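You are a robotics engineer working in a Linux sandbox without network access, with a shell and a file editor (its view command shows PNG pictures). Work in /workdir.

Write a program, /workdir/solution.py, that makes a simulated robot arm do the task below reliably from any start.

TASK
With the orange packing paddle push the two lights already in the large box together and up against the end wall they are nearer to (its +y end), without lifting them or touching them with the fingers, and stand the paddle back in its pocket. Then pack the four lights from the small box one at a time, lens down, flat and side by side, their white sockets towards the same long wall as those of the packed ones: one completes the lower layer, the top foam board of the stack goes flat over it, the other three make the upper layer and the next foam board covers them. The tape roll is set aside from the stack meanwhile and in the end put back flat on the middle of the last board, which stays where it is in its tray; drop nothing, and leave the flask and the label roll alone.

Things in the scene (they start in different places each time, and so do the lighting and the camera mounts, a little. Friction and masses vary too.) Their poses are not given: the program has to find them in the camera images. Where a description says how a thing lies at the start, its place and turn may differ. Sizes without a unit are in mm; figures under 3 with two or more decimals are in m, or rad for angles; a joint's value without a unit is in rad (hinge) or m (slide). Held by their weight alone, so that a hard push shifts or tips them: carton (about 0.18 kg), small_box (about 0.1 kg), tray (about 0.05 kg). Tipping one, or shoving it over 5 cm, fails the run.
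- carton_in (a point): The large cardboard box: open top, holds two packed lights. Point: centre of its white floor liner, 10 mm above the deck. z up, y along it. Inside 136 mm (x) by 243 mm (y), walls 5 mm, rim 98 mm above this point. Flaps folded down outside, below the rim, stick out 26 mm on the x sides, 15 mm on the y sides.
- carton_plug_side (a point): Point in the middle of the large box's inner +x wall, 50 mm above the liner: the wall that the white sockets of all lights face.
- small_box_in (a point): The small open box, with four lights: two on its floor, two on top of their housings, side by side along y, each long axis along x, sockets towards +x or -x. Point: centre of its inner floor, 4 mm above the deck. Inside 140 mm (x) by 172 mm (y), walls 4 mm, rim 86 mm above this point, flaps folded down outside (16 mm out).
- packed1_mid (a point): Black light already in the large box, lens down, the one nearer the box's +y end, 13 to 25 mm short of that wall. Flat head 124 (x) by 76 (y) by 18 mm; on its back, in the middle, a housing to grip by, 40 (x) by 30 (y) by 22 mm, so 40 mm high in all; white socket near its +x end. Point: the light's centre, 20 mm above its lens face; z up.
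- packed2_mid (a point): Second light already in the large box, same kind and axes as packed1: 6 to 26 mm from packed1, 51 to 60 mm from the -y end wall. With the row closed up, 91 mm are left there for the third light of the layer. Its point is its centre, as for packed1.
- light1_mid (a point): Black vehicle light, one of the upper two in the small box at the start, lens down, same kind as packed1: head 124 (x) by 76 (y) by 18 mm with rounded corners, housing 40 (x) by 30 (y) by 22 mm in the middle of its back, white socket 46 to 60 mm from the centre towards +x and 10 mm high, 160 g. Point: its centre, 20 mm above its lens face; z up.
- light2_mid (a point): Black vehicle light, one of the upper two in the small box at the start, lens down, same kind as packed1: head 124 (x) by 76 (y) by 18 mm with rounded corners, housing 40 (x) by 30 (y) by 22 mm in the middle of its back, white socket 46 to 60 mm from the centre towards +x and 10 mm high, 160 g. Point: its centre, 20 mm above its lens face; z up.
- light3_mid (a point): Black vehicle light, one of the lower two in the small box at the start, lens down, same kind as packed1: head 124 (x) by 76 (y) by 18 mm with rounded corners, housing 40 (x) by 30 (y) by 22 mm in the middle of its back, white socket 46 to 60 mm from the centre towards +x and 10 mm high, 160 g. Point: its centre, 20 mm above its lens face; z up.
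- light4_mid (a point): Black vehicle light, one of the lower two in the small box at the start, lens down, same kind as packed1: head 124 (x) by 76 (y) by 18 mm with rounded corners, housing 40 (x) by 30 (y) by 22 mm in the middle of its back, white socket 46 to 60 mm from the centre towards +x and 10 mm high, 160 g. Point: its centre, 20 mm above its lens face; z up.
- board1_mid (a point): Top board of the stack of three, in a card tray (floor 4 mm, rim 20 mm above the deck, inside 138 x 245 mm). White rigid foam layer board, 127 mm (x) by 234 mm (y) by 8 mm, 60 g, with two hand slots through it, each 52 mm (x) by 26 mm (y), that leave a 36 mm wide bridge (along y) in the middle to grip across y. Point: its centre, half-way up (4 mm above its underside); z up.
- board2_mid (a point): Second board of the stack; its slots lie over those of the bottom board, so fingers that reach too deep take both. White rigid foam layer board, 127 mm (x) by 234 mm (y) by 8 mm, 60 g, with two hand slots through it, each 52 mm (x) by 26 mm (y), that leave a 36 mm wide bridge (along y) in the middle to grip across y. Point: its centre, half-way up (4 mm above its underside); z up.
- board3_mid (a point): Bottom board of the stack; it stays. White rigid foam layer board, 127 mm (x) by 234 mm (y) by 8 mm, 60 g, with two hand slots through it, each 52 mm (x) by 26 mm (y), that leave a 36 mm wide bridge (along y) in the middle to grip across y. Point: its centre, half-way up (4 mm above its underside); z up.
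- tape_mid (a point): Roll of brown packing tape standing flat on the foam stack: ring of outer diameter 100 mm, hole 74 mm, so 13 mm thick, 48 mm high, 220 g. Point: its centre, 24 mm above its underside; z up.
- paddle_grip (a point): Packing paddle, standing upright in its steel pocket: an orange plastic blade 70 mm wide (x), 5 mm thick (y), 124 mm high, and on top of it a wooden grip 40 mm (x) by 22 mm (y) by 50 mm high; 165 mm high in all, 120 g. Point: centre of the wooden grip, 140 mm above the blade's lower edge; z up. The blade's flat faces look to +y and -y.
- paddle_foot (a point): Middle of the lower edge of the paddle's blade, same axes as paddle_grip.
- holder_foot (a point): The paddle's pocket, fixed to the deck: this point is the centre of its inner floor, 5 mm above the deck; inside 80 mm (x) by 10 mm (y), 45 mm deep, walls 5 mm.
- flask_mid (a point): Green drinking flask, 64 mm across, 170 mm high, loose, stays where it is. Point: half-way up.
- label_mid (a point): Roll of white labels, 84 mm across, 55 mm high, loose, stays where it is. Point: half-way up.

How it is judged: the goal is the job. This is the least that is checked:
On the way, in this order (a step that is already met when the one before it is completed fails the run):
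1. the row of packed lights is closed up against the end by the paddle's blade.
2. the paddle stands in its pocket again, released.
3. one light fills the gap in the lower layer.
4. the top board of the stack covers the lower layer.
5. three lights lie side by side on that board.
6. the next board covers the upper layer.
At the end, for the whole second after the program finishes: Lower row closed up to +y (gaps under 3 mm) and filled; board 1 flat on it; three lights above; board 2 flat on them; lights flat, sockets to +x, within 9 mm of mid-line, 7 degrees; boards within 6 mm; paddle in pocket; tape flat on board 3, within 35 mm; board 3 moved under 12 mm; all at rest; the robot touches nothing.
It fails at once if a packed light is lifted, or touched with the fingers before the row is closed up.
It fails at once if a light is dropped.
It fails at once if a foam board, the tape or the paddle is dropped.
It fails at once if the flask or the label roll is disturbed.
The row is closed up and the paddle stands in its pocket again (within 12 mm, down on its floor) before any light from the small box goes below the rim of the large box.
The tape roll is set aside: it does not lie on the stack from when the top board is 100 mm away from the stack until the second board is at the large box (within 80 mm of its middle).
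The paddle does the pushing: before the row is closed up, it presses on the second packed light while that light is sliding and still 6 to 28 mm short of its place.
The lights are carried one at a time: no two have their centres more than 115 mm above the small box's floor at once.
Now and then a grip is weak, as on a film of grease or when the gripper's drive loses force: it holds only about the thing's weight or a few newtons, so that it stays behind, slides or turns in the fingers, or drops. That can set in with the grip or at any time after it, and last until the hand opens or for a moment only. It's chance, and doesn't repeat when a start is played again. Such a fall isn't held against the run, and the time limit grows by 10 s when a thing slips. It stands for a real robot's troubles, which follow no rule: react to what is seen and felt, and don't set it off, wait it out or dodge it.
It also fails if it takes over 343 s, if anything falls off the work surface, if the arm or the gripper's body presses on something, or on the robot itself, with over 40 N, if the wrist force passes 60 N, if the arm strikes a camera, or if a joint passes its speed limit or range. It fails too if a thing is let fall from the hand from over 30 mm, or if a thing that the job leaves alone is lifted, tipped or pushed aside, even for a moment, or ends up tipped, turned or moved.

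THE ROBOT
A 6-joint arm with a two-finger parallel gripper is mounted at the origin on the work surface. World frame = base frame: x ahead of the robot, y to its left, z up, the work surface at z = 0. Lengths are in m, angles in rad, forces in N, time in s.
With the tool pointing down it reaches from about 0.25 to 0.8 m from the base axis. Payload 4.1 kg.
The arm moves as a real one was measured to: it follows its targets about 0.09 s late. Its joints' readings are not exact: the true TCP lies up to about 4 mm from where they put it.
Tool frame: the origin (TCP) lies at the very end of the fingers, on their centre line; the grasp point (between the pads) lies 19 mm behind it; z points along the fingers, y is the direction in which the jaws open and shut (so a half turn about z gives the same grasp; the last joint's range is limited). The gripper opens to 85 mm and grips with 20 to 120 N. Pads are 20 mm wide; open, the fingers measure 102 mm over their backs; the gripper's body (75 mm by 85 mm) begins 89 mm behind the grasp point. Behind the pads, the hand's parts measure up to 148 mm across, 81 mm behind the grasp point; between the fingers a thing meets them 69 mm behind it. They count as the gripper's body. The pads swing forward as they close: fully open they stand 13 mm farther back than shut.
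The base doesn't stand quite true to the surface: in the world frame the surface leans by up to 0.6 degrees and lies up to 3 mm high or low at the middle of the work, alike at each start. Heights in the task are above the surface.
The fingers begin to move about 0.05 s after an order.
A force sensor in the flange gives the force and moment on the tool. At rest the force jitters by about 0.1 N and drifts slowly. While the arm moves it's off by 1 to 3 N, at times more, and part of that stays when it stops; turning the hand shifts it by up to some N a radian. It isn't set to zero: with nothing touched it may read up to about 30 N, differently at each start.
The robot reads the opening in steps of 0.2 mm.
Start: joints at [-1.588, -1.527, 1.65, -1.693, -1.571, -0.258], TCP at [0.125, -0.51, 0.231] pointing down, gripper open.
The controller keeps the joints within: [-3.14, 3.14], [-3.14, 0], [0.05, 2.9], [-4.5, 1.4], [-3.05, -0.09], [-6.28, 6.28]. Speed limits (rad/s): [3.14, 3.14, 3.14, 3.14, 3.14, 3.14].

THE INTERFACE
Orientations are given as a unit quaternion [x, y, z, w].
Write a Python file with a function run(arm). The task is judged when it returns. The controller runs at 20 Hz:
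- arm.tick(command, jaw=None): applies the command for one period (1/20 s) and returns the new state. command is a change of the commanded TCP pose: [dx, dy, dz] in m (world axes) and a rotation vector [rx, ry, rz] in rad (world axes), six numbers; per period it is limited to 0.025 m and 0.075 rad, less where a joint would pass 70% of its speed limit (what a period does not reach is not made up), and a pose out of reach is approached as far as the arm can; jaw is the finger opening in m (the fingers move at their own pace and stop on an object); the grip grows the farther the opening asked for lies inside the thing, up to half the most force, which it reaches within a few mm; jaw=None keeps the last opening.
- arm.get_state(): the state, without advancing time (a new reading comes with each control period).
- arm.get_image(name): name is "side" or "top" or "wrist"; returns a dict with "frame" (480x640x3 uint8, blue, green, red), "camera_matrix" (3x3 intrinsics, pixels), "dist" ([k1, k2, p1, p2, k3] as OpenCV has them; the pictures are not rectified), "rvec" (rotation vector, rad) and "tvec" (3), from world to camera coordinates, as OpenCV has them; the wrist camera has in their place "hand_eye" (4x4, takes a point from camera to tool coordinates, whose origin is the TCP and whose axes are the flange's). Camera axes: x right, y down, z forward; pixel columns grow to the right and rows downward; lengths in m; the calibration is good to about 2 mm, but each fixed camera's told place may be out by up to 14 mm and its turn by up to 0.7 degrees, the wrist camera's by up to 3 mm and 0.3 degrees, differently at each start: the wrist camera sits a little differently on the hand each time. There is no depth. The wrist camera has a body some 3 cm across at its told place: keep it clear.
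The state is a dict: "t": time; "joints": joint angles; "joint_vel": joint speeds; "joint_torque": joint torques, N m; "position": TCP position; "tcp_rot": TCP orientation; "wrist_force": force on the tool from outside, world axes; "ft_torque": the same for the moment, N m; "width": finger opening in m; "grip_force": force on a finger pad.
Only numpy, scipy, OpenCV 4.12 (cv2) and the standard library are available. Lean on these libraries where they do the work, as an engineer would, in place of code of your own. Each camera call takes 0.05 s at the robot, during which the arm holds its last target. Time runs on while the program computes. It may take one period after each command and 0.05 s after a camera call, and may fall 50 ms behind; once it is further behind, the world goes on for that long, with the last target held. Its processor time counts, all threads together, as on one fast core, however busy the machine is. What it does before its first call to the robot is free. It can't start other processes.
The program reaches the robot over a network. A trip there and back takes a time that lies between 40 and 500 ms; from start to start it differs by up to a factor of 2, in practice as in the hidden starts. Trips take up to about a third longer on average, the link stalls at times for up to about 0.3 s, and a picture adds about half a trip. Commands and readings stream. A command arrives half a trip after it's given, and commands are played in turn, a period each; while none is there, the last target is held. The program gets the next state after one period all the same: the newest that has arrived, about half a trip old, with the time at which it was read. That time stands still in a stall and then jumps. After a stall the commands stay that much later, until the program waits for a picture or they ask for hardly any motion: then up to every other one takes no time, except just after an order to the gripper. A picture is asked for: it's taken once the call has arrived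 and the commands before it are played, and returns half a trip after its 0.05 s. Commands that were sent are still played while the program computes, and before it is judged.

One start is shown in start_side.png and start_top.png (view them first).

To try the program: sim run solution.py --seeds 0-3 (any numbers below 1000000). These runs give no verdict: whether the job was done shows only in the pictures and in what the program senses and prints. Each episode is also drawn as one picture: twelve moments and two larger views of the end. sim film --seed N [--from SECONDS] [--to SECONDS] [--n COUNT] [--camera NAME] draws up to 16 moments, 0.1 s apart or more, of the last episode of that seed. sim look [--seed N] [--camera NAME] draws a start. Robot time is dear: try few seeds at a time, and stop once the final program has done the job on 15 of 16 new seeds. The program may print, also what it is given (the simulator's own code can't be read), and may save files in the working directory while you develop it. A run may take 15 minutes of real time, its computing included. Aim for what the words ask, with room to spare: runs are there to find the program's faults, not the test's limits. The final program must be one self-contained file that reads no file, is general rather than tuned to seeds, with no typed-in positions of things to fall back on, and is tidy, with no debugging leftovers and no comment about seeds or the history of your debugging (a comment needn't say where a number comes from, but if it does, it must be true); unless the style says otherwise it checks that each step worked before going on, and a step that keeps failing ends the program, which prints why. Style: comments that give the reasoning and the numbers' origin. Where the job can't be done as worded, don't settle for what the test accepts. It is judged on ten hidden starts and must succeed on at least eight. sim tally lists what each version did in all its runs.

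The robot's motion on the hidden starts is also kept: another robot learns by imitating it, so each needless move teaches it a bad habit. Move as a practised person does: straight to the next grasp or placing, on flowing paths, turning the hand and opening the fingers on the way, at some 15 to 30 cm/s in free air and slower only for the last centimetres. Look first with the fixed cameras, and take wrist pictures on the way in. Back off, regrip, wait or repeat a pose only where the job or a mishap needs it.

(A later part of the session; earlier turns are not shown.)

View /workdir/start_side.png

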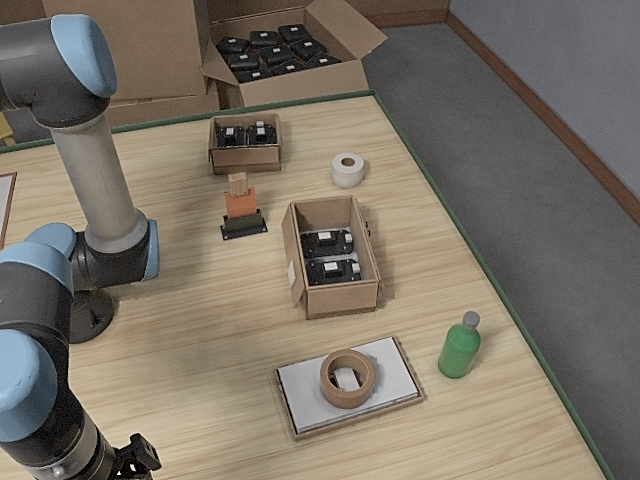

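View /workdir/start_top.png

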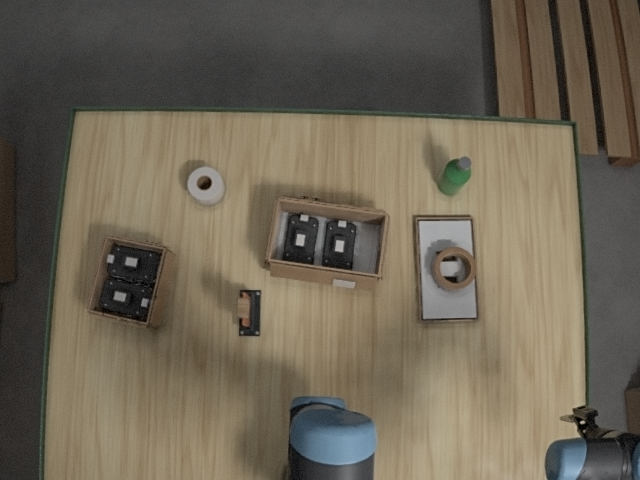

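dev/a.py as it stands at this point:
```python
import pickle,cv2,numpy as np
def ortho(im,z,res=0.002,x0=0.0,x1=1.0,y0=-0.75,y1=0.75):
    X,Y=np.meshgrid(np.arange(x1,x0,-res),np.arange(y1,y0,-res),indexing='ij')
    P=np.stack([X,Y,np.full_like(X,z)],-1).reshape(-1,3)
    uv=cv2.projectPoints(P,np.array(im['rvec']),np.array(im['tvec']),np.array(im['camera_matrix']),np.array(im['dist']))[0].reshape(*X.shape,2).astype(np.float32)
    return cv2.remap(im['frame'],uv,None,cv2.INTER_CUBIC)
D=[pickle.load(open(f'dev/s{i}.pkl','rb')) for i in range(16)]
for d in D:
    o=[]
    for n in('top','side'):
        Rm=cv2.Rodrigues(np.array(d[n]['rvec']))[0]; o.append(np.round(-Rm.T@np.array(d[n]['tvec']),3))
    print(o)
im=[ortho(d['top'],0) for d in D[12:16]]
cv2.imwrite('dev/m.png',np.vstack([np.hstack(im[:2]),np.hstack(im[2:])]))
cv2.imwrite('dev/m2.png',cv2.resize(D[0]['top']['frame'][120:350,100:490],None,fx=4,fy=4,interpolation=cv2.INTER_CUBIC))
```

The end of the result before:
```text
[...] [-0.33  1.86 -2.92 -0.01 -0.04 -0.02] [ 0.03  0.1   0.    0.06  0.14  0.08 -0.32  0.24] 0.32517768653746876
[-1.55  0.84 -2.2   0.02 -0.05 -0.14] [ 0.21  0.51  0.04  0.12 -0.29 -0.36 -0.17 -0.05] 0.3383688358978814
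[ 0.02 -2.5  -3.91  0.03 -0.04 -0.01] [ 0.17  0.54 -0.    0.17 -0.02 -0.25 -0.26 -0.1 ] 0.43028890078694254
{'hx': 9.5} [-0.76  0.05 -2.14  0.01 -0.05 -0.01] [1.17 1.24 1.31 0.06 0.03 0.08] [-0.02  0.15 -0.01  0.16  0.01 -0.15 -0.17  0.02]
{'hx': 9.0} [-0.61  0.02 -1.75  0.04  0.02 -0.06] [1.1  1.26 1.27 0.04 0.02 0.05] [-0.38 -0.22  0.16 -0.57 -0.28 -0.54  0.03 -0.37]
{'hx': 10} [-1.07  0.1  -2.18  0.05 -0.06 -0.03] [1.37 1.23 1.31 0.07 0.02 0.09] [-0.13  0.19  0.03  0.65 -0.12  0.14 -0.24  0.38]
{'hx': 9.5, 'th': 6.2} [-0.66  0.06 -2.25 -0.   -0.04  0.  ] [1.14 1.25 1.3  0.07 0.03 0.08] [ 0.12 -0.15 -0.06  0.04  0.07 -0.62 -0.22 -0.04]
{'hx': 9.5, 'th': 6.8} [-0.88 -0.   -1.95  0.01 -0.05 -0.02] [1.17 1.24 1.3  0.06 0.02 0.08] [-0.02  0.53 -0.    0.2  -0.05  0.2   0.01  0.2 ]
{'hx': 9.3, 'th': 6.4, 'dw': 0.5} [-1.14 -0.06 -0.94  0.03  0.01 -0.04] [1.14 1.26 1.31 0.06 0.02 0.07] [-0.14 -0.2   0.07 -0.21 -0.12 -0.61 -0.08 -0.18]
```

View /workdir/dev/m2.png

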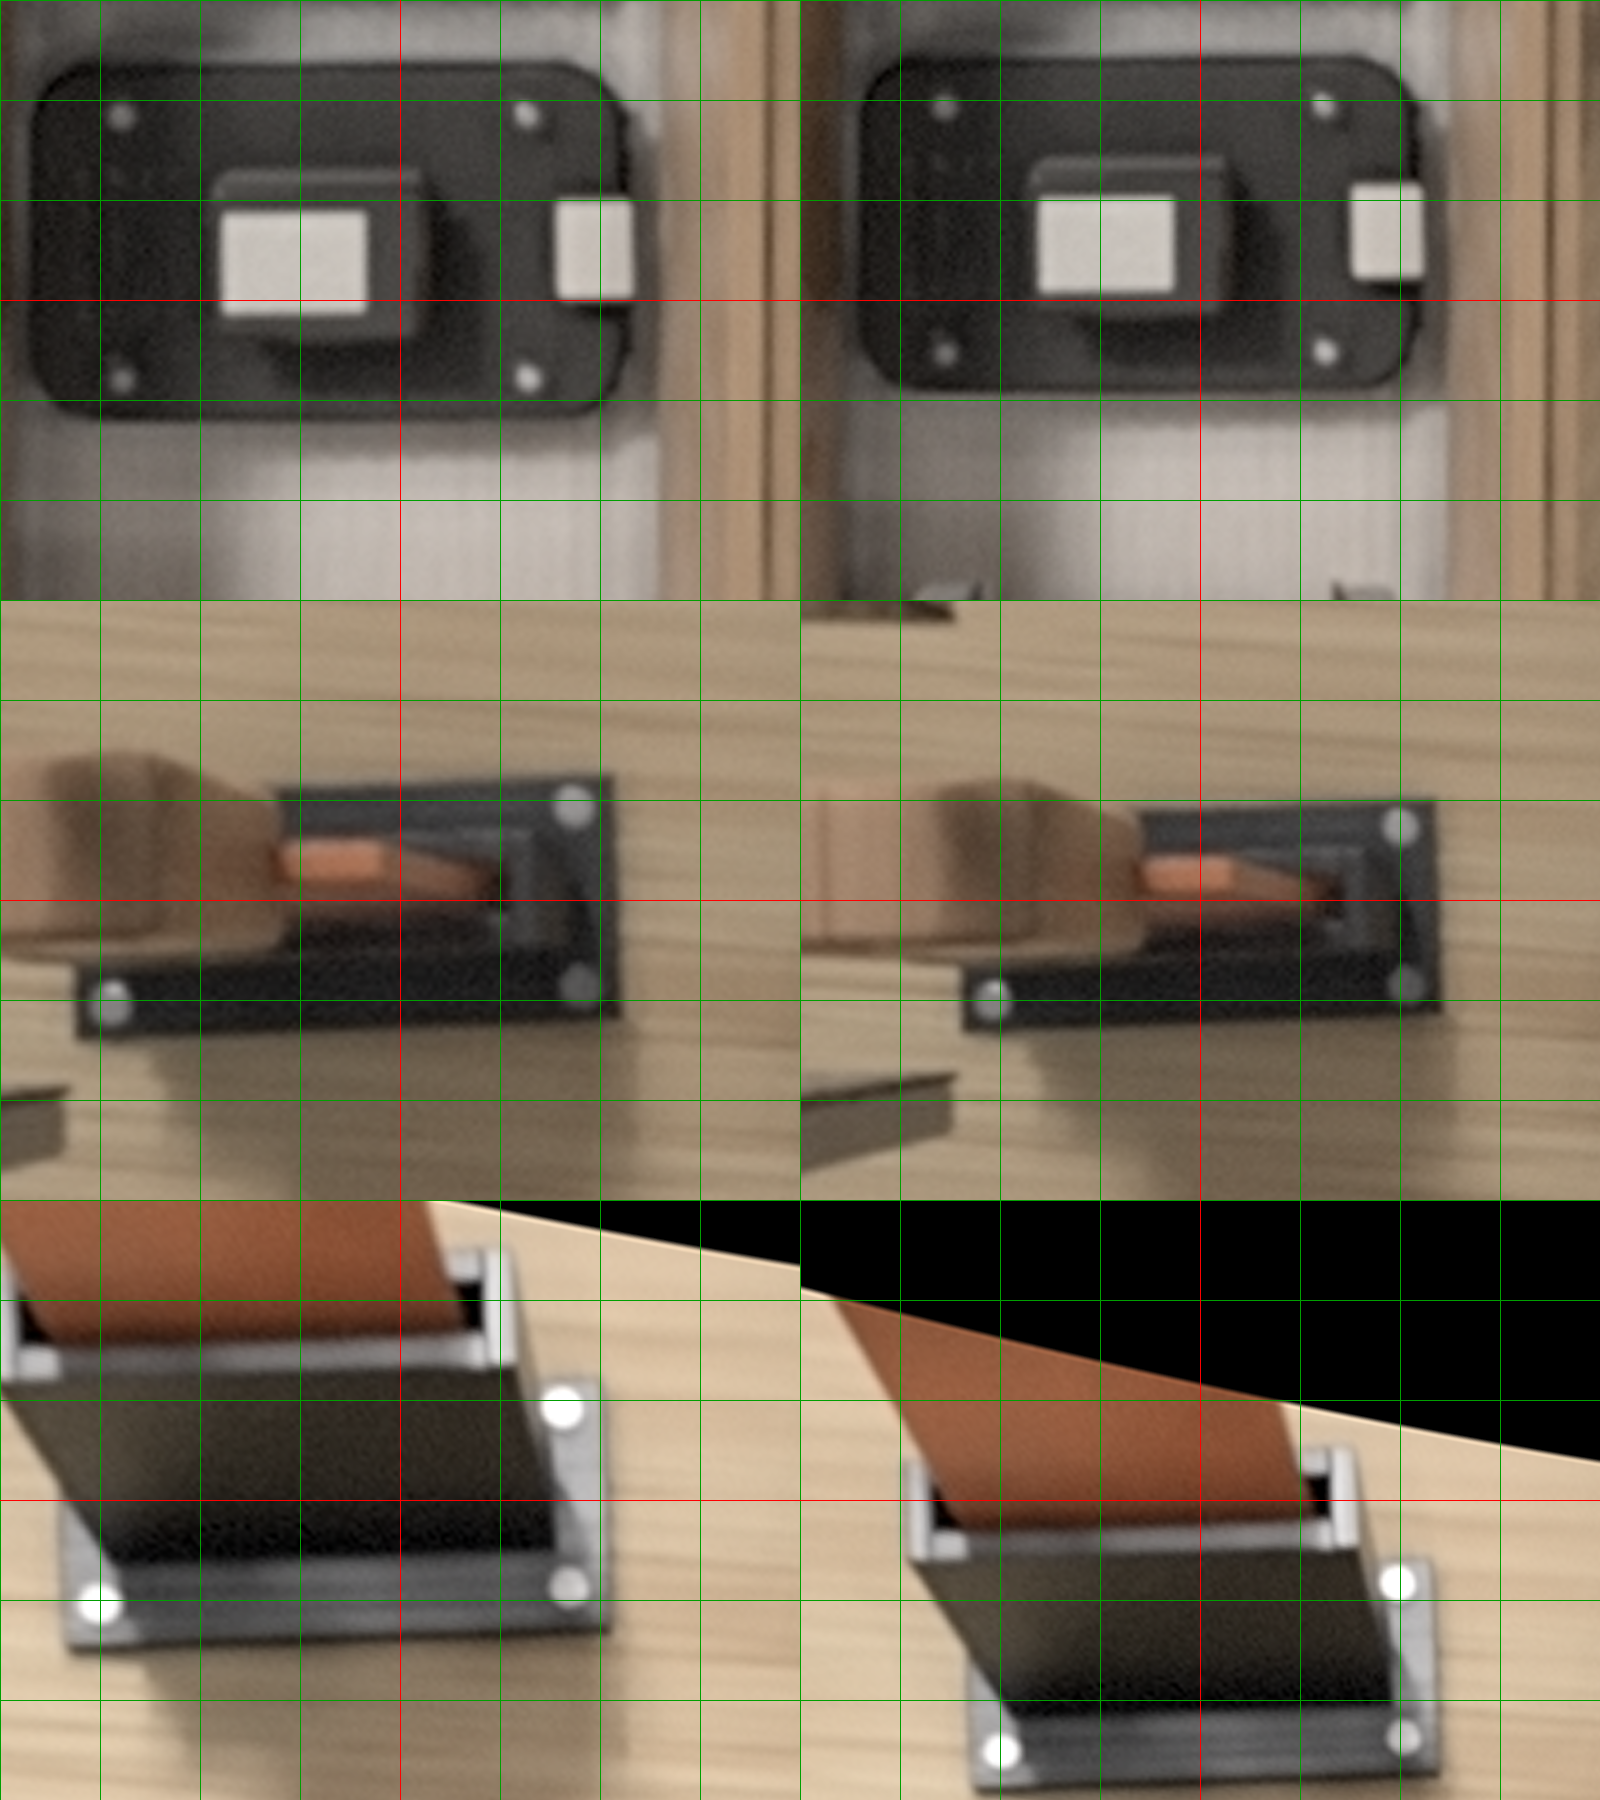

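```bash
cd /workdir; python3 - <<'E'
import pickle,cv2,numpy as np
np.set_printoptions(precision=2,suppress=True,linewidth=200)
log,pics=pickle.load(open('dev/p1.pkl','rb'))
g={p[0]:cv2.cvtColor(p[1]['frame'],cv2.COLOR_BGR2GRAY).astype(np.float32)[20:280,200:620] for p in pics}
for a in('pad0','pad1'):
    print(cv2.findTransformECC(g['pad2'],g[a],np.eye(2,3,dtype=np.float32),cv2.MOTION_TRANSLATION))
for p,y,j,s in log[60:135:2]: print('%.3f'%s['t'],p*1e3,s['position']*1e3,s['wrist_force'],s['ft_torque'],'%.1f'%(s['width']*1e3))
print([round(l[3]['width']*1e3,1) for l in log[:20]])
E
```

```text
(0.9974298138229362, array([[ 1.  ,  0.  , -1.02],
       [ 0.  ,  1.  , -1.05]], dtype=float32))
(0.9997316151751754, array([[ 1.  ,  0.  ,  0.02],
       [ 0.  ,  1.  , -0.03]], dtype=float32))
3.167 [418.66 -36.3  230.04] [407.12 -55.01 230.1 ] [  1.08  12.64 -27.7 ] [ 0.21 -0.02  0.03] 49.9
3.267 [423.49 -28.51 230.02] [413.97 -43.93 230.07] [  2.26  12.51 -25.95] [ 0.2  -0.01  0.01] 49.9
3.367 [427.05 -22.77 230.01] [419.71 -34.64 230.04] [  1.47  11.22 -26.79] [ 0.19 -0.02  0.02] 49.9
3.467 [429.25 -19.22 230.  ] [424.25 -27.29 230.02] [  1.37  12.61 -26.79] [ 0.19 -0.02  0.  ] 49.9
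3.567 [430. -18. 230.] [427.5  -22.01 230.  ] [  1.69  11.35 -26.82] [ 0.2  -0.01  0.01] 49.9
3.983 [430. -18. 230.] [430.01 -17.99 230.  ] [  1.57  11.84 -26.87] [ 0.16 -0.02  0.  ] 49.9
4.083 [430. -18. 230.] [430. -18. 230.] [  1.32  11.85 -26.97] [ 0.15 -0.01  0.02] 49.9
4.325 [430.   -18.   225.84] [430.01 -18.01 229.97] [  1.23  11.91 -26.88] [ 0.16 -0.01  0.01] 49.9
4.417 [430.   -18.   215.92] [430.1  -18.04 228.01] [  1.01  12.55 -25.73] [ 0.16 -0.01  0.  ] 49.9
4.525 [430.   -18.   204.08] [430.16 -18.06 219.7 ] [  2.14  13.31 -26.19] [ 0.17 -0.01  0.01] 49.9
4.625 [430.   -18.   194.16] [430.08 -18.03 208.41] [  2.37  11.63 -26.46] [ 0.17 -0.02 -0.  ] 49.9
4.725 [430. -18. 190.] [429.96 -17.98 197.66] [  2.09  12.34 -26.86] [ 0.17 -0.02  0.01] 49.9
4.825 [430. -18. 190.] [429.83 -17.94 191.23] [  1.71  12.38 -27.68] [ 0.16 -0.02  0.  ] 49.9
4.925 [430. -18. 190.] [429.92 -17.97 190.01] [  1.67  12.23 -26.52] [ 0.18 -0.03 -0.  ] 49.9
5.167 [433.13 -17.01 190.87] [430.03 -17.99 190.01] [  1.16  11.67 -26.59] [0.15 0.01 0.01] 49.9
5.267 [441.91 -14.23 193.32] [431.82 -17.39 190.48] [  1.3   11.16 -26.58] [0.14 0.1  0.01] 62.1
5.358 [455.39  -9.97 197.08] [437.85 -15.52 192.25] [  0.48  12.3  -26.23] [0.14 0.1  0.  ] 76.0
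5.458 [472.62  -4.52 201.9 ] [449.24 -11.96 195.49] [ -0.16  11.66 -26.59] [0.14 0.08 0.02] 85.0
5.558 [492.68   1.83 207.49] [464.8   -7.06 199.86] [  1.27  12.37 -25.54] [0.14 0.06 0.01] 85.0
5.667 [514.62   8.76 213.62] [485.31  -0.61 205.6 ] [  2.35  12.54 -25.67] [0.16 0.02 0.02] 85.0
5.767 [537.5  16.  220. ] [506.59   6.1  211.54] [  2.36  11.34 -26.63] [0.18 0.03 0.02] 85.0
5.858 [560.38  23.24 226.38] [526.11  12.28 216.94] [  1.12  11.56 -26.94] [0.16 0.04 0.01] 85.0
5.967 [582.32  30.17 232.51] [550.19  19.89 223.69] [  3.41  12.61 -24.71] [0.19 0.01 0.02] 85.0
6.067 [602.38  36.52 238.1 ] [572.56  26.96 229.91] [  1.67  14.   -25.9 ] [ 0.19 -0.03  0.02] 85.0
6.158 [619.61  41.97 242.92] [591.83  33.07 235.24] [  0.89  13.02 -26.06] [ 0.21 -0.02  0.03] 85.0
6.267 [633.09  46.23 246.68] [612.03  39.48 240.82] [  0.51  12.12 -26.64] [ 0.22 -0.05  0.03] 85.0
6.367 [641.87  49.01 249.13] [627.21  44.31 245.  ] [  1.65  12.54 -26.89] [ 0.23 -0.06  0.03] 85.0
6.467 [645.  50. 250.] [638.11  47.79 247.97] [  1.5   12.85 -26.49] [ 0.22 -0.07  0.03] 85.0
6.558 [645.  50. 250.] [643.53  49.51 249.53] [  1.28  12.28 -26.96] [ 0.23 -0.06  0.03] 85.0
6.667 [645.  50. 250.] [644.95  49.99 249.86] [  1.94  13.05 -26.93] [0.22 0.01 0.04] 85.0
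6.900 [645.    50.   240.64] [645.01  50.   249.97] [  1.34  13.05 -26.11] [0.2  0.01 0.03] 85.0
7.000 [645.    50.   218.32] [645.27  49.97 245.88] [  1.91  13.59 -25.38] [0.22 0.02 0.03] 74.2
7.108 [645.    50.   191.68] [645.44  49.95 228.87] [  1.73  14.21 -24.46] [0.21 0.01 0.02] 57.8
7.208 [645.    50.   169.36] [645.29  49.97 203.75] [  1.62  13.6  -25.72] [0.22 0.01 0.03] 55.9
7.308 [645.  50. 160.] [644.99  50.01 178.95] [  2.6   13.71 -27.16] [ 0.22 -0.    0.03] 55.9
7.400 [645.  50. 160.] [644.63  50.04 163.95] [  1.97  13.58 -26.92] [ 0.22 -0.01  0.02] 55.9
7.508 [645.  50. 160.] [644.8   50.02 159.89] [  2.15  13.58 -26.79] [ 0.22 -0.01  0.03] 55.9
7.758 [645.    49.67 160.13] [645.    49.99 160.  ] [  2.47  13.62 -26.51] [0.22 0.   0.04] 55.9
[85.5, 85.5, 80.6, 80.6, 65.8, 59.6, 52.0, 50.1, 49.9, 49.9, 49.9, 49.9, 49.9, 49.9, 49.9, 49.9, 49.9, 49.9, 49.9, 49.9]
```

```bash
cd /workdir; cat > dev/part1.py <<'E'
import cv2
import numpy as np
from numpy.linalg import inv, norm
from scipy.optimize import least_squares
from scipy.spatial.transform import Rotation

cv2.setNumThreads(1)
MM = 1e-3
DEG = np.pi / 180


class Mishap(Exception):
    """A step went wrong in a way that another try may put right."""


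class Failure(Exception):
    """The job cannot go on."""


# ---------------------------------------------------------------------------------------
# Poses are 4x4 matrices in metres. A thing's origin is the middle of its underside (of its
# inner floor for the carton and the pocket), with the axes of the task description.

def pose(x=0.0, y=0.0, z=0.0, yaw=0.0):
    c, s = np.cos(yaw), np.sin(yaw)
    return np.array([[c, -s, 0, x], [s, c, 0, y], [0, 0, 1, z], [0, 0, 0, 1.0]])


def shift(x=0.0, y=0.0, z=0.0):
    """A translation given in mm."""
    return pose(x * MM, y * MM, z * MM)


def rigid(position, rotvec):
    T = np.eye(4)
    T[:3, :3] = cv2.Rodrigues(np.array(rotvec, float))[0]
    T[:3, 3] = position
    return T


def apply(T, points):
    return np.asarray(points, float) @ T[:3, :3].T + T[:3, 3]


def wrap(angle, period=2 * np.pi):
    return (angle + period / 2) % period - period / 2


def yaw_of(T):
    return np.arctan2(T[1, 0], T[0, 0])


def tilt_of(T):
    return np.arccos(min(1.0, abs(T[2, 2])))


def level(T):
    return pose(*T[:3, 3], yaw_of(T))


def at_height(T, z):
    return pose(z=z - T[2, 3]) @ T


def offset(reference, T):
    """Where T lies in the reference's axes, in mm."""
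    return (inv(reference) @ T)[:3, 3] / MM


def corners(xs, ys, zs):
    """The corners of a box given in mm."""
    return np.array([(x, y, z) for x in xs for y in ys for z in zs], float) * MM


# ---------------------------------------------------------------------------------------
# Edge models. A row is a point on an edge, the edge's direction, the direction into the
# face, the picture channel that shows the edge, and whether the face is the higher (+1) or
# the lower (-1) side in that channel. Sizes are in mm.

GREY, WARM, RED = range(3)


def line(a, b, inward, channel, sign, step):
    a, b = np.array(a, float), np.array(b, float)
    n = max(2, round(norm(b - a) / step))
    points = a + np.outer((np.arange(n) + 0.5) / n, b - a)
    return np.c_[points * MM, np.tile([*(b - a) / norm(b - a), *inward, channel, sign], (n, 1))]


def rectangle(size, z, channel, sign, step, centre=(0, 0), corner=2):
    (hx, hy), (cx, cy) = np.divide(size, 2), centre
    sides = []
    for s in (-1, 1):
        x, y = cx + s * hx, cy + s * hy
        sides += [line((x, cy - hy + corner, z), (x, cy + hy - corner, z), (-s, 0, 0), channel, sign, step),
                  line((cx - hx + corner, y, z), (cx + hx - corner, y, z), (0, -s, 0), channel, sign, step)]
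    return np.vstack(sides)


def circle(diameter, z, channel, sign, n, centre=(0, 0)):
    a = np.arange(n) * 2 * np.pi / n
    out = np.c_[np.cos(a), np.sin(a), np.zeros(n)]
    return np.c_[(out * diameter / 2 + [*centre, z]) * MM, np.cross([0, 0, 1], out), -out,
                 np.tile([channel, sign], (n, 1))]


def four(x, y):
    return [(x, y), (x, -y), (-x, y), (-x, -y)]


# The label, the screws, the socket's width, the pocket's plate and bolts and the pads'
# outline are not in the task description: they were measured in wrist pictures.
LABEL_CENTRE = (-4, 0, 40.3)
LIGHT = np.vstack([rectangle((26.6, 18.6), LABEL_CENTRE[2], GREY, 1, 2.5, LABEL_CENTRE[:2]),
                   rectangle((14.6, 18.6), 28, GREY, 1, 2.5, (53, 0)),
                   *[circle(5, 20.5, GREY, 1, 8, c) for c in four(40, 26)]])
CARTON = np.vstack([rectangle((136, 243), 98, GREY, -1, 7), rectangle((146, 253), 98, GREY, 1, 14)])
LINER = rectangle((136, 243), 0, WARM, -1, 10)
BOARD = np.vstack([rectangle((127, 234), 8, GREY, 1, 7, corner=4),
                   *[rectangle((52, 26), 8, GREY, -1, 5, (0, y)) for y in (-31, 31)]])
TAPE = np.vstack([circle(100, 48, RED, 1, 48), circle(74, 48, GREY, -1, 36)])
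POCKET = np.vstack([rectangle((108, 48), -1, WARM, -1, 4),
                    *[circle(8, 1, GREY, 1, 8, c) for c in four(46, 18)]])


def pad_recess(width):
    """How far the fingertips stand behind the TCP, in mm, at an opening in mm. The pads swing
    on an arc, level when shut and 13 mm back when fully open."""
    return 57.2 - np.sqrt(57.5 ** 2 - (width / 2 - 5.7) ** 2)


def pads_model(width):
    tip, edges = -pad_recess(width), []
    for s in (-1, 1):
        inner, outer = s * (width / 2 + 0.4), s * (width / 2 + 6.8)
        edges += [line((9.5, inner + s, tip), (9.5, outer - s, tip), (-1, 0, 0), GREY, -1, 0.7),
                  line((9.5, outer, tip - 1), (9.5, outer, tip - 17), (0, -s, 0), GREY, -1, 1.5),
                  line((8.5, inner, tip), (-8.5, inner, tip), (0, s, 0), GREY, -1, 1.5),
                  line((-9.5, inner, tip - 1), (-9.5, inner, tip - 33), (0, s, 0), GREY, -1, 2)]
    return np.vstack(edges)


def hand_boxes(width):
    """Boxes around the pads, the links and the palm, in tool axes."""
    half, tip = width / 2, -pad_recess(width)
    boxes = [corners((-38, 38), (-43, 43), (-90, -110))]
    for s in (-1, 1):
        boxes += [corners((-11, 11), (s * (half - 1), s * (half + 9)), (tip + 1, tip - 45)),
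                  corners((-20, 20), (s * (half + 2), s * (half + 48)), (tip - 42, -105))]
    return boxes


class View:
    """One picture and the pose of the camera that took it."""

    def __init__(self, shot, camera):
        self.frame, self.camera = shot["frame"], camera
        self.K, self.dist = np.array(shot["camera_matrix"], float), np.array(shot["dist"], float)
        b, g, r = cv2.split(cv2.GaussianBlur(self.frame.astype(np.float32), (0, 0), 0.6))
        grey = (b + g + r) / 3
        # Colour is divided by brightness, so that shade and glints hardly change it. The
        # factors give the three channels edges of like strength.
        self.maps = np.stack([grey, 200 * (r - b) / (grey + 30), 400 * (r - g) / (grey + 30)])
        self.clear = np.zeros(grey.shape, np.uint8)
        self.clear[4:-4, 4:-4] = 1

    def project(self, points):
        local = apply(inv(self.camera), points)
        # Far outside the picture the lens polynomial would fold points back in.
        rays = np.clip(local[:, :2] / np.maximum(local[:, 2:], 0.01), -1.0, 1.0)
        return cv2.projectPoints(np.c_[rays, np.ones(len(rays))], np.zeros(3), np.zeros(3),
                                 self.K, self.dist)[0][:, 0]

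    def outline(self, points):
        mask = np.zeros_like(self.clear)
        cv2.fillConvexPoly(mask, cv2.convexHull(self.project(points).round().astype(np.int32)), 1)
        return mask

    def block(self, points):
        """Marks what a convex body hides."""
        self.clear[self.outline(points) > 0] = 0

    def visible(self, model, T, mask=None):
        mask = self.clear if mask is None else self.clear & mask
        uv = self.project(apply(T, model[:, :3])).astype(np.float32)
        return model[cv2.remap(mask, uv[None], None, cv2.INTER_NEAREST)[0] > 0]

    def plan(self, T, size, cell):
        """The three channels resampled on the xy plane of T, and the map from cells to the world."""
        w, h = round(size[0] / cell), round(size[1] / cell)
        to_world = T[:, [0, 1, 3]] @ [[cell, 0, -cell * (w - 1) / 2], [0, cell, -cell * (h - 1) / 2], [0, 0, 1]]
        H = (inv(self.camera) @ to_world)[:3]
        uv = cv2.initUndistortRectifyMap(self.K, self.dist, inv(H), np.eye(3), (w, h), cv2.CV_32FC2)[0]
        return [cv2.remap(m, uv, None, cv2.INTER_LINEAR) for m in self.maps], to_world[:3]

    def edges(self, model, T):
        """Pixel places of the model's points and unit normals that point into the faces."""
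        points, turn = apply(T, model[:, :3]), T[:3, :3].T * MM
        uv, along, inward = np.split(self.project(np.vstack(
            [points, points + model[:, 3:6] @ turn, points + model[:, 6:9] @ turn])), 3)
        normal = (along - uv)[:, ::-1] * [1, -1]
        normal *= np.sign(np.sum(normal * (inward - uv), axis=1, keepdims=True))
        return uv, normal / (norm(normal, axis=1, keepdims=True) + 1e-9)

    def read(self, model, uv, maps):
        """Signed values, each row of uv in the channel of its model point."""
        height, width = self.clear.shape
        uv = np.clip(uv, 0, [width - 1, height - 1]) + model[:, None, 9:10] * [0, height]
        return cv2.remap(maps.reshape(-1, width), uv.astype(np.float32), None, cv2.INTER_LINEAR) * model[:, 10:]

    def search(self, model, T, reach, turns=(0,)):
        """The best match on a grid of places within reach of T and of turns about its z axis."""
        points = apply(T, model[:, :3])
        scale = self.K[0, 0] / norm(T[:3, 3] - self.camera[:3, 3])
        pitch = max(reach / 10, 1.2 / scale)
        blur = 0.6 * pitch * scale
        maps = np.stack([cv2.GaussianBlur(m, (0, 0), blur) for m in self.maps])
        steps = np.arange(-round(reach / pitch), round(reach / pitch) + 1) * pitch
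        grid = np.array([(x, y) for x in steps for y in steps])
        slope = np.stack([self.project(points + T[:3, k] * MM) - self.project(points) for k in (0, 1)], 1) / MM
        moves = grid @ slope
        best = (-np.inf, T)
        for turn in turns:
            uv, normal = self.edges(model, T @ pose(yaw=turn))
            across = 1.3 * blur * normal[:, None]
            places = uv[:, None] + moves
            contrast = self.read(model, places + across, maps) - self.read(model, places - across, maps)
            score = np.tanh(contrast / 15).mean(axis=0)
            k = score.argmax()
            if score[k] > best[0]:
                best = (score[k], T @ pose(*grid[k], 0, turn))
        return best[1]

    def measure(self, model, T, reach):
        """For each model point the strongest nearby edge: place, normal, strength, distance."""
        uv, normal = self.edges(model, T)
        steps = np.arange(-reach - 1, reach + 1.1, 0.5)
        profile = self.read(model, uv[:, None] + steps[:, None] * normal[:, None], self.maps)
        slope = cv2.blur(profile[:, 2:] - profile[:, :-2], (3, 1))
        before, here, after, steps = slope[:, :-2], slope[:, 1:-1], slope[:, 2:], steps[2:-2]
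        peaks = np.maximum(here, 0) * (here >= before) * (here >= after)
        k = np.argmax(np.sqrt(peaks) * np.exp(-0.5 * (steps / reach) ** 2), axis=1)
        rows = np.arange(len(model))
        a, b, c = before[rows, k], here[rows, k], after[rows, k]
        distance = steps[k] + 0.25 * np.clip((a - c) / np.minimum(a - 2 * b + c, -1e-6), -1, 1)
        return uv + distance[:, None] * normal, normal, peaks[rows, k], distance

    def fit(self, model, T, sigma, start=None, reaches=(5, 3, 2)):
        """The pose that puts the model on the picture's edges, and the share of its points
        that then lie on one. sigma says how far T may be out, in mm and degrees along its
        own axes: what the picture does not show stays as it was."""
        if len(model) < 12:
            return T, 0.0
        sigma = np.multiply(sigma, [MM] * 3 + [DEG] * 3)

        def moved(d):
            return T @ rigid(*np.split(d * sigma, 2))

        first = np.eye(4) if start is None else inv(T) @ start
        d = np.r_[first[:3, 3], cv2.Rodrigues(first[:3, :3])[0].ravel()] / sigma
        for reach in reaches:
            found, normal, strength, _ = self.measure(model, moved(d), reach)
            weight = np.clip(strength / 6, 0, 1)
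            error = [weight * np.sum((self.project(apply(moved(d + e), model[:, :3])) - found) * normal, axis=1)
                     for e in np.vstack([np.zeros(6), 0.01 * np.eye(6)])]
            jacobian = (np.array(error[1:]) - error[0]).T / 0.01
            # Neighbouring points share their errors, so each counts as good to 0.7 px only.
            A = np.vstack([jacobian / 0.7, np.eye(6)])
            b = np.r_[error[0] / 0.7, d]
            d = d + least_squares(lambda x: A @ x + b, np.zeros(6), lambda x: A, loss="cauchy",
                                  f_scale=reach / 2.5, max_nfev=8).x
        _, _, strength, distance = self.measure(model, moved(d), 2)
        return moved(d), np.mean((strength > 2.5) & (np.abs(distance) < 1.0))


def fixed_view(arm, name):
    shot = arm.get_image(name)
    return View(shot, inv(rigid(np.ravel(shot["tvec"]), np.ravel(shot["rvec"]))))


def blobs(mask, to_world):
    """Each region of a plan's mask as (area, pose with x along its long side, length, width)."""
    cell = norm(to_world[:, 0])
    found = []
    for contour in cv2.findContours(mask.astype(np.uint8), cv2.RETR_CCOMP, cv2.CHAIN_APPROX_SIMPLE)[0]:
        area = -cv2.contourArea(contour, oriented=True)
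        if area > 4:
            centre, (a, b), angle = cv2.minAreaRect(contour)
            angle = angle * DEG + (np.pi / 2 if b > a else 0)
            axis = to_world[:2, :2] @ [np.cos(angle), np.sin(angle)]
            T = pose(*to_world @ [*centre, 1], np.arctan2(axis[1], axis[0]))
            found.append((area * cell ** 2, T, (max(a, b) + 1) * cell, (min(a, b) + 1) * cell))
    return sorted(found, key=lambda blob: -blob[0])


def disc(n):
    return cv2.getStructuringElement(cv2.MORPH_ELLIPSE, (n, n))


def find_lights(view, centre, size, sigma):
    """Lens-down lights at about the height of centre, within an area of that size, found by
    their labels: (quality, pose), best first."""
    cell = 2 * MM
    (grey, warm, _), to_world = view.plan(centre @ shift(z=LABEL_CENTRE[2]), size, cell)
    raised = cv2.morphologyEx(grey, cv2.MORPH_TOPHAT, np.ones((17, 17), np.uint8))
    labels = (raised > 25) & (raised > 0.6 * cv2.dilate(raised, np.ones((9, 9), np.uint8))) & (warm < 30)
    labels = cv2.morphologyEx(labels.astype(np.uint8), cv2.MORPH_OPEN, np.ones((4, 4), np.uint8))
    lights = []
    for _, T, length, width in blobs(labels, to_world):
        if 20 * MM < length < 36 * MM and 13 * MM < width < 26 * MM:
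            # A label's outline gives its direction but roughly, and not which end has the socket.
            guesses = [T @ pose(yaw=end + turn * DEG) @ shift(*np.negative(LABEL_CENTRE))
                       for end in (0, np.pi) for turn in range(-15, 16, 5)]
            guess = max(guesses, key=lambda G: np.tanh(view.measure(LIGHT, G, 2)[2] / 15).sum())
            found, quality = view.fit(view.visible(LIGHT, guess), guess, sigma, reaches=(3, 2, 2))
            lights.append((quality, found))
    return sorted(lights, key=lambda light: -light[0])
E
cat > dev/part2.py <<'E'


# The part of the deck that the arm reaches with the tool pointing down, ahead of the base.
DECK, DECK_SIZE = pose(0.53, 0), (0.70, 1.30)


class Scene:
    """Where everything is, first as the top camera shows it."""

    def __init__(self, top):
        self.top_camera = top.camera
        (grey, warm, red), to_world = top.plan(DECK @ shift(z=28), DECK_SIZE, 2.5 * MM)
        wood_grey, wood_warm = np.median(grey), np.median(warm)
        plain = cv2.morphologyEx((cv2.blur(warm, (3, 3)) < 0.55 * wood_warm).astype(np.uint8), cv2.MORPH_OPEN, disc(3))
        self.find_boxes(top)
        self.find_stack(top, plain & (grey > 0.6 * wood_grey), to_world)
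        self.find_bystanders(top, plain, red, to_world)
        self.find_pocket(top, plain, to_world)

    def find_boxes(self, top):
        # The lights in sight stand at 10 mm in the carton and at 44 mm in the small box.
        lights = [T for _, T in find_lights(top, DECK @ shift(z=27), DECK_SIZE, (5, 5, 0.1, 0.1, 0.1, 10))[:4]]
        if len(lights) < 4:
            raise Failure("the top camera does not show four lights")
        lights.sort(key=lambda T: norm(T[:2, 3] - lights_centre(lights[:1])) if False else 0)
E
cat > dev/t1.py <<'E'
exec(open('dev/part1.py').read())
import pickle,time
np.set_printoptions(precision=1,suppress=True,linewidth=200)
class A:
    def __init__(s,d): s.d=d
    def get_image(s,n): return s.d[n]
out=[]
for i in range(16):
    d=pickle.load(open(f'dev/s{i}.pkl','rb')); t=time.process_time()
    top=fixed_view(A(d),'top')
    L=find_lights(top,pose(.53,0,.027),(.7,1.3),(5,5,.1,.1,.1,10))
    print(i,'%.3f'%(time.process_time()-t),[(round(q,2),int(T[0,3]*1e3),int(T[1,3]*1e3),int(yaw_of(T)/DEG)) for q,T in [(float(q),T) for q,T in L]])
    (g,w,r),tw=top.plan(pose(.53,0,.028),(.7,1.3),.0025)
    m=(cv2.blur(w,(3,3))<0.55*np.median(w))*200
    out.append(np.dstack([m,m*(g>0.6*np.median(g)),np.clip(r*2,0,255)]).astype(np.uint8).transpose(1,0,2)[::-1,::-1])
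cv2.imwrite('dev/m.png',np.vstack([np.hstack(out[r*4:r*4+4]) for r in range(4)]))
E
python3 dev/t1.py
```

View /workdir/dev/m.png

```text
0 0.234 [(1.0, 644, 119, -6), (1.0, 446, -224, 94), (1.0, 634, 29, -6), (0.99, 531, -223, -85), (0.43, 621, 377, -101), (0.37, 581, 444, 0), (0.28, 573, 346, 96), (0.26, 827, 332, 99)]
1 0.173 [(1.0, 499, -278, -91), (1.0, 416, -279, 89), (1.0, 541, 98, 5), (0.99, 530, 188, 7), (0.44, 510, 138, 6), (0.34, 476, 438, -107)]
2 0.170 [(1.0, 482, -440, -99), (1.0, 399, -425, 80), (1.0, 582, -58, -6), (1.0, 575, -152, -6), (0.41, 525, 405, 93), (0.4, 516, 464, 0)]
3 0.166 [(1.0, 528, -489, -96), (1.0, 604, 119, 2), (1.0, 605, 30, 0), (0.99, 444, -477, 82), (0.46, 425, 285, 10), (0.28, 486, 399, -9)]
4 0.167 [(1.0, 476, -246, 81), (1.0, 560, -256, -97), (1.0, 587, -25, -6), (0.96, 599, 65, -6), (0.41, 603, -85, 178), (0.37, 526, 348, -83)]
5 0.177 [(1.0, 450, 428, 80), (1.0, 367, 440, -101), (1.0, 542, 54, -2), (1.0, 538, -39, -2), (0.51, 340, 416, 7)]
6 0.285 [(1.0, 446, 376, 87), (1.0, 533, 376, -94), (1.0, 591, 6, -2), (1.0, 591, 96, 0), (0.33, 464, -325, 4), (0.26, 593, -295, 96)]
7 0.192 [(1.0, 581, -417, -83), (1.0, 638, 11, -5), (1.0, 634, -80, -3), (1.0, 498, -437, 98)]
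8 0.256 [(1.0, 452, 404, -91), (1.0, 536, 400, 86), (1.0, 618, 175, 1), (1.0, 624, 85, 3), (0.4, 404, -305, -4), (0.24, 468, -309, 179)]
9 0.148 [(1.0, 638, 118, 4), (1.0, 580, 373, -81), (1.0, 644, 24, 4), (0.99, 498, 363, 100), (0.48, 462, -361, 176)]
10 0.240 [(1.0, 491, -413, -81), (1.0, 409, -430, 97), (1.0, 585, -26, -5), (1.0, 575, -116, -5), (0.28, 450, 352, 16)]
11 0.129 [(1.0, 328, 358, -99), (1.0, 413, 345, 83), (1.0, 550, 121, -6), (1.0, 541, 30, -5)]
12 0.215 [(1.0, 501, -372, 82), (1.0, 618, -70, -5), (1.0, 626, 22, -6), (1.0, 583, -391, -99), (0.38, 533, 339, 17)]
13 0.251 [(1.0, 578, -328, -101), (1.0, 627, 214, -2), (1.0, 622, 117, -1), (1.0, 496, -312, 77), (0.57, 499, 423, -79), (0.35, 458, 422, -83)]
14 0.174 [(1.0, 556, 372, 96), (1.0, 469, 364, -86), (1.0, 601, 156, 5), (1.0, 607, 63, 4)]
15 0.187 [(1.0, 486, 447, -93), (1.0, 405, 450, 86), (1.0, 570, 117, -5), (1.0, 560, 27, -6), (0.33, 365, -273, 168), (0.28, 374, -371, 73)]
```

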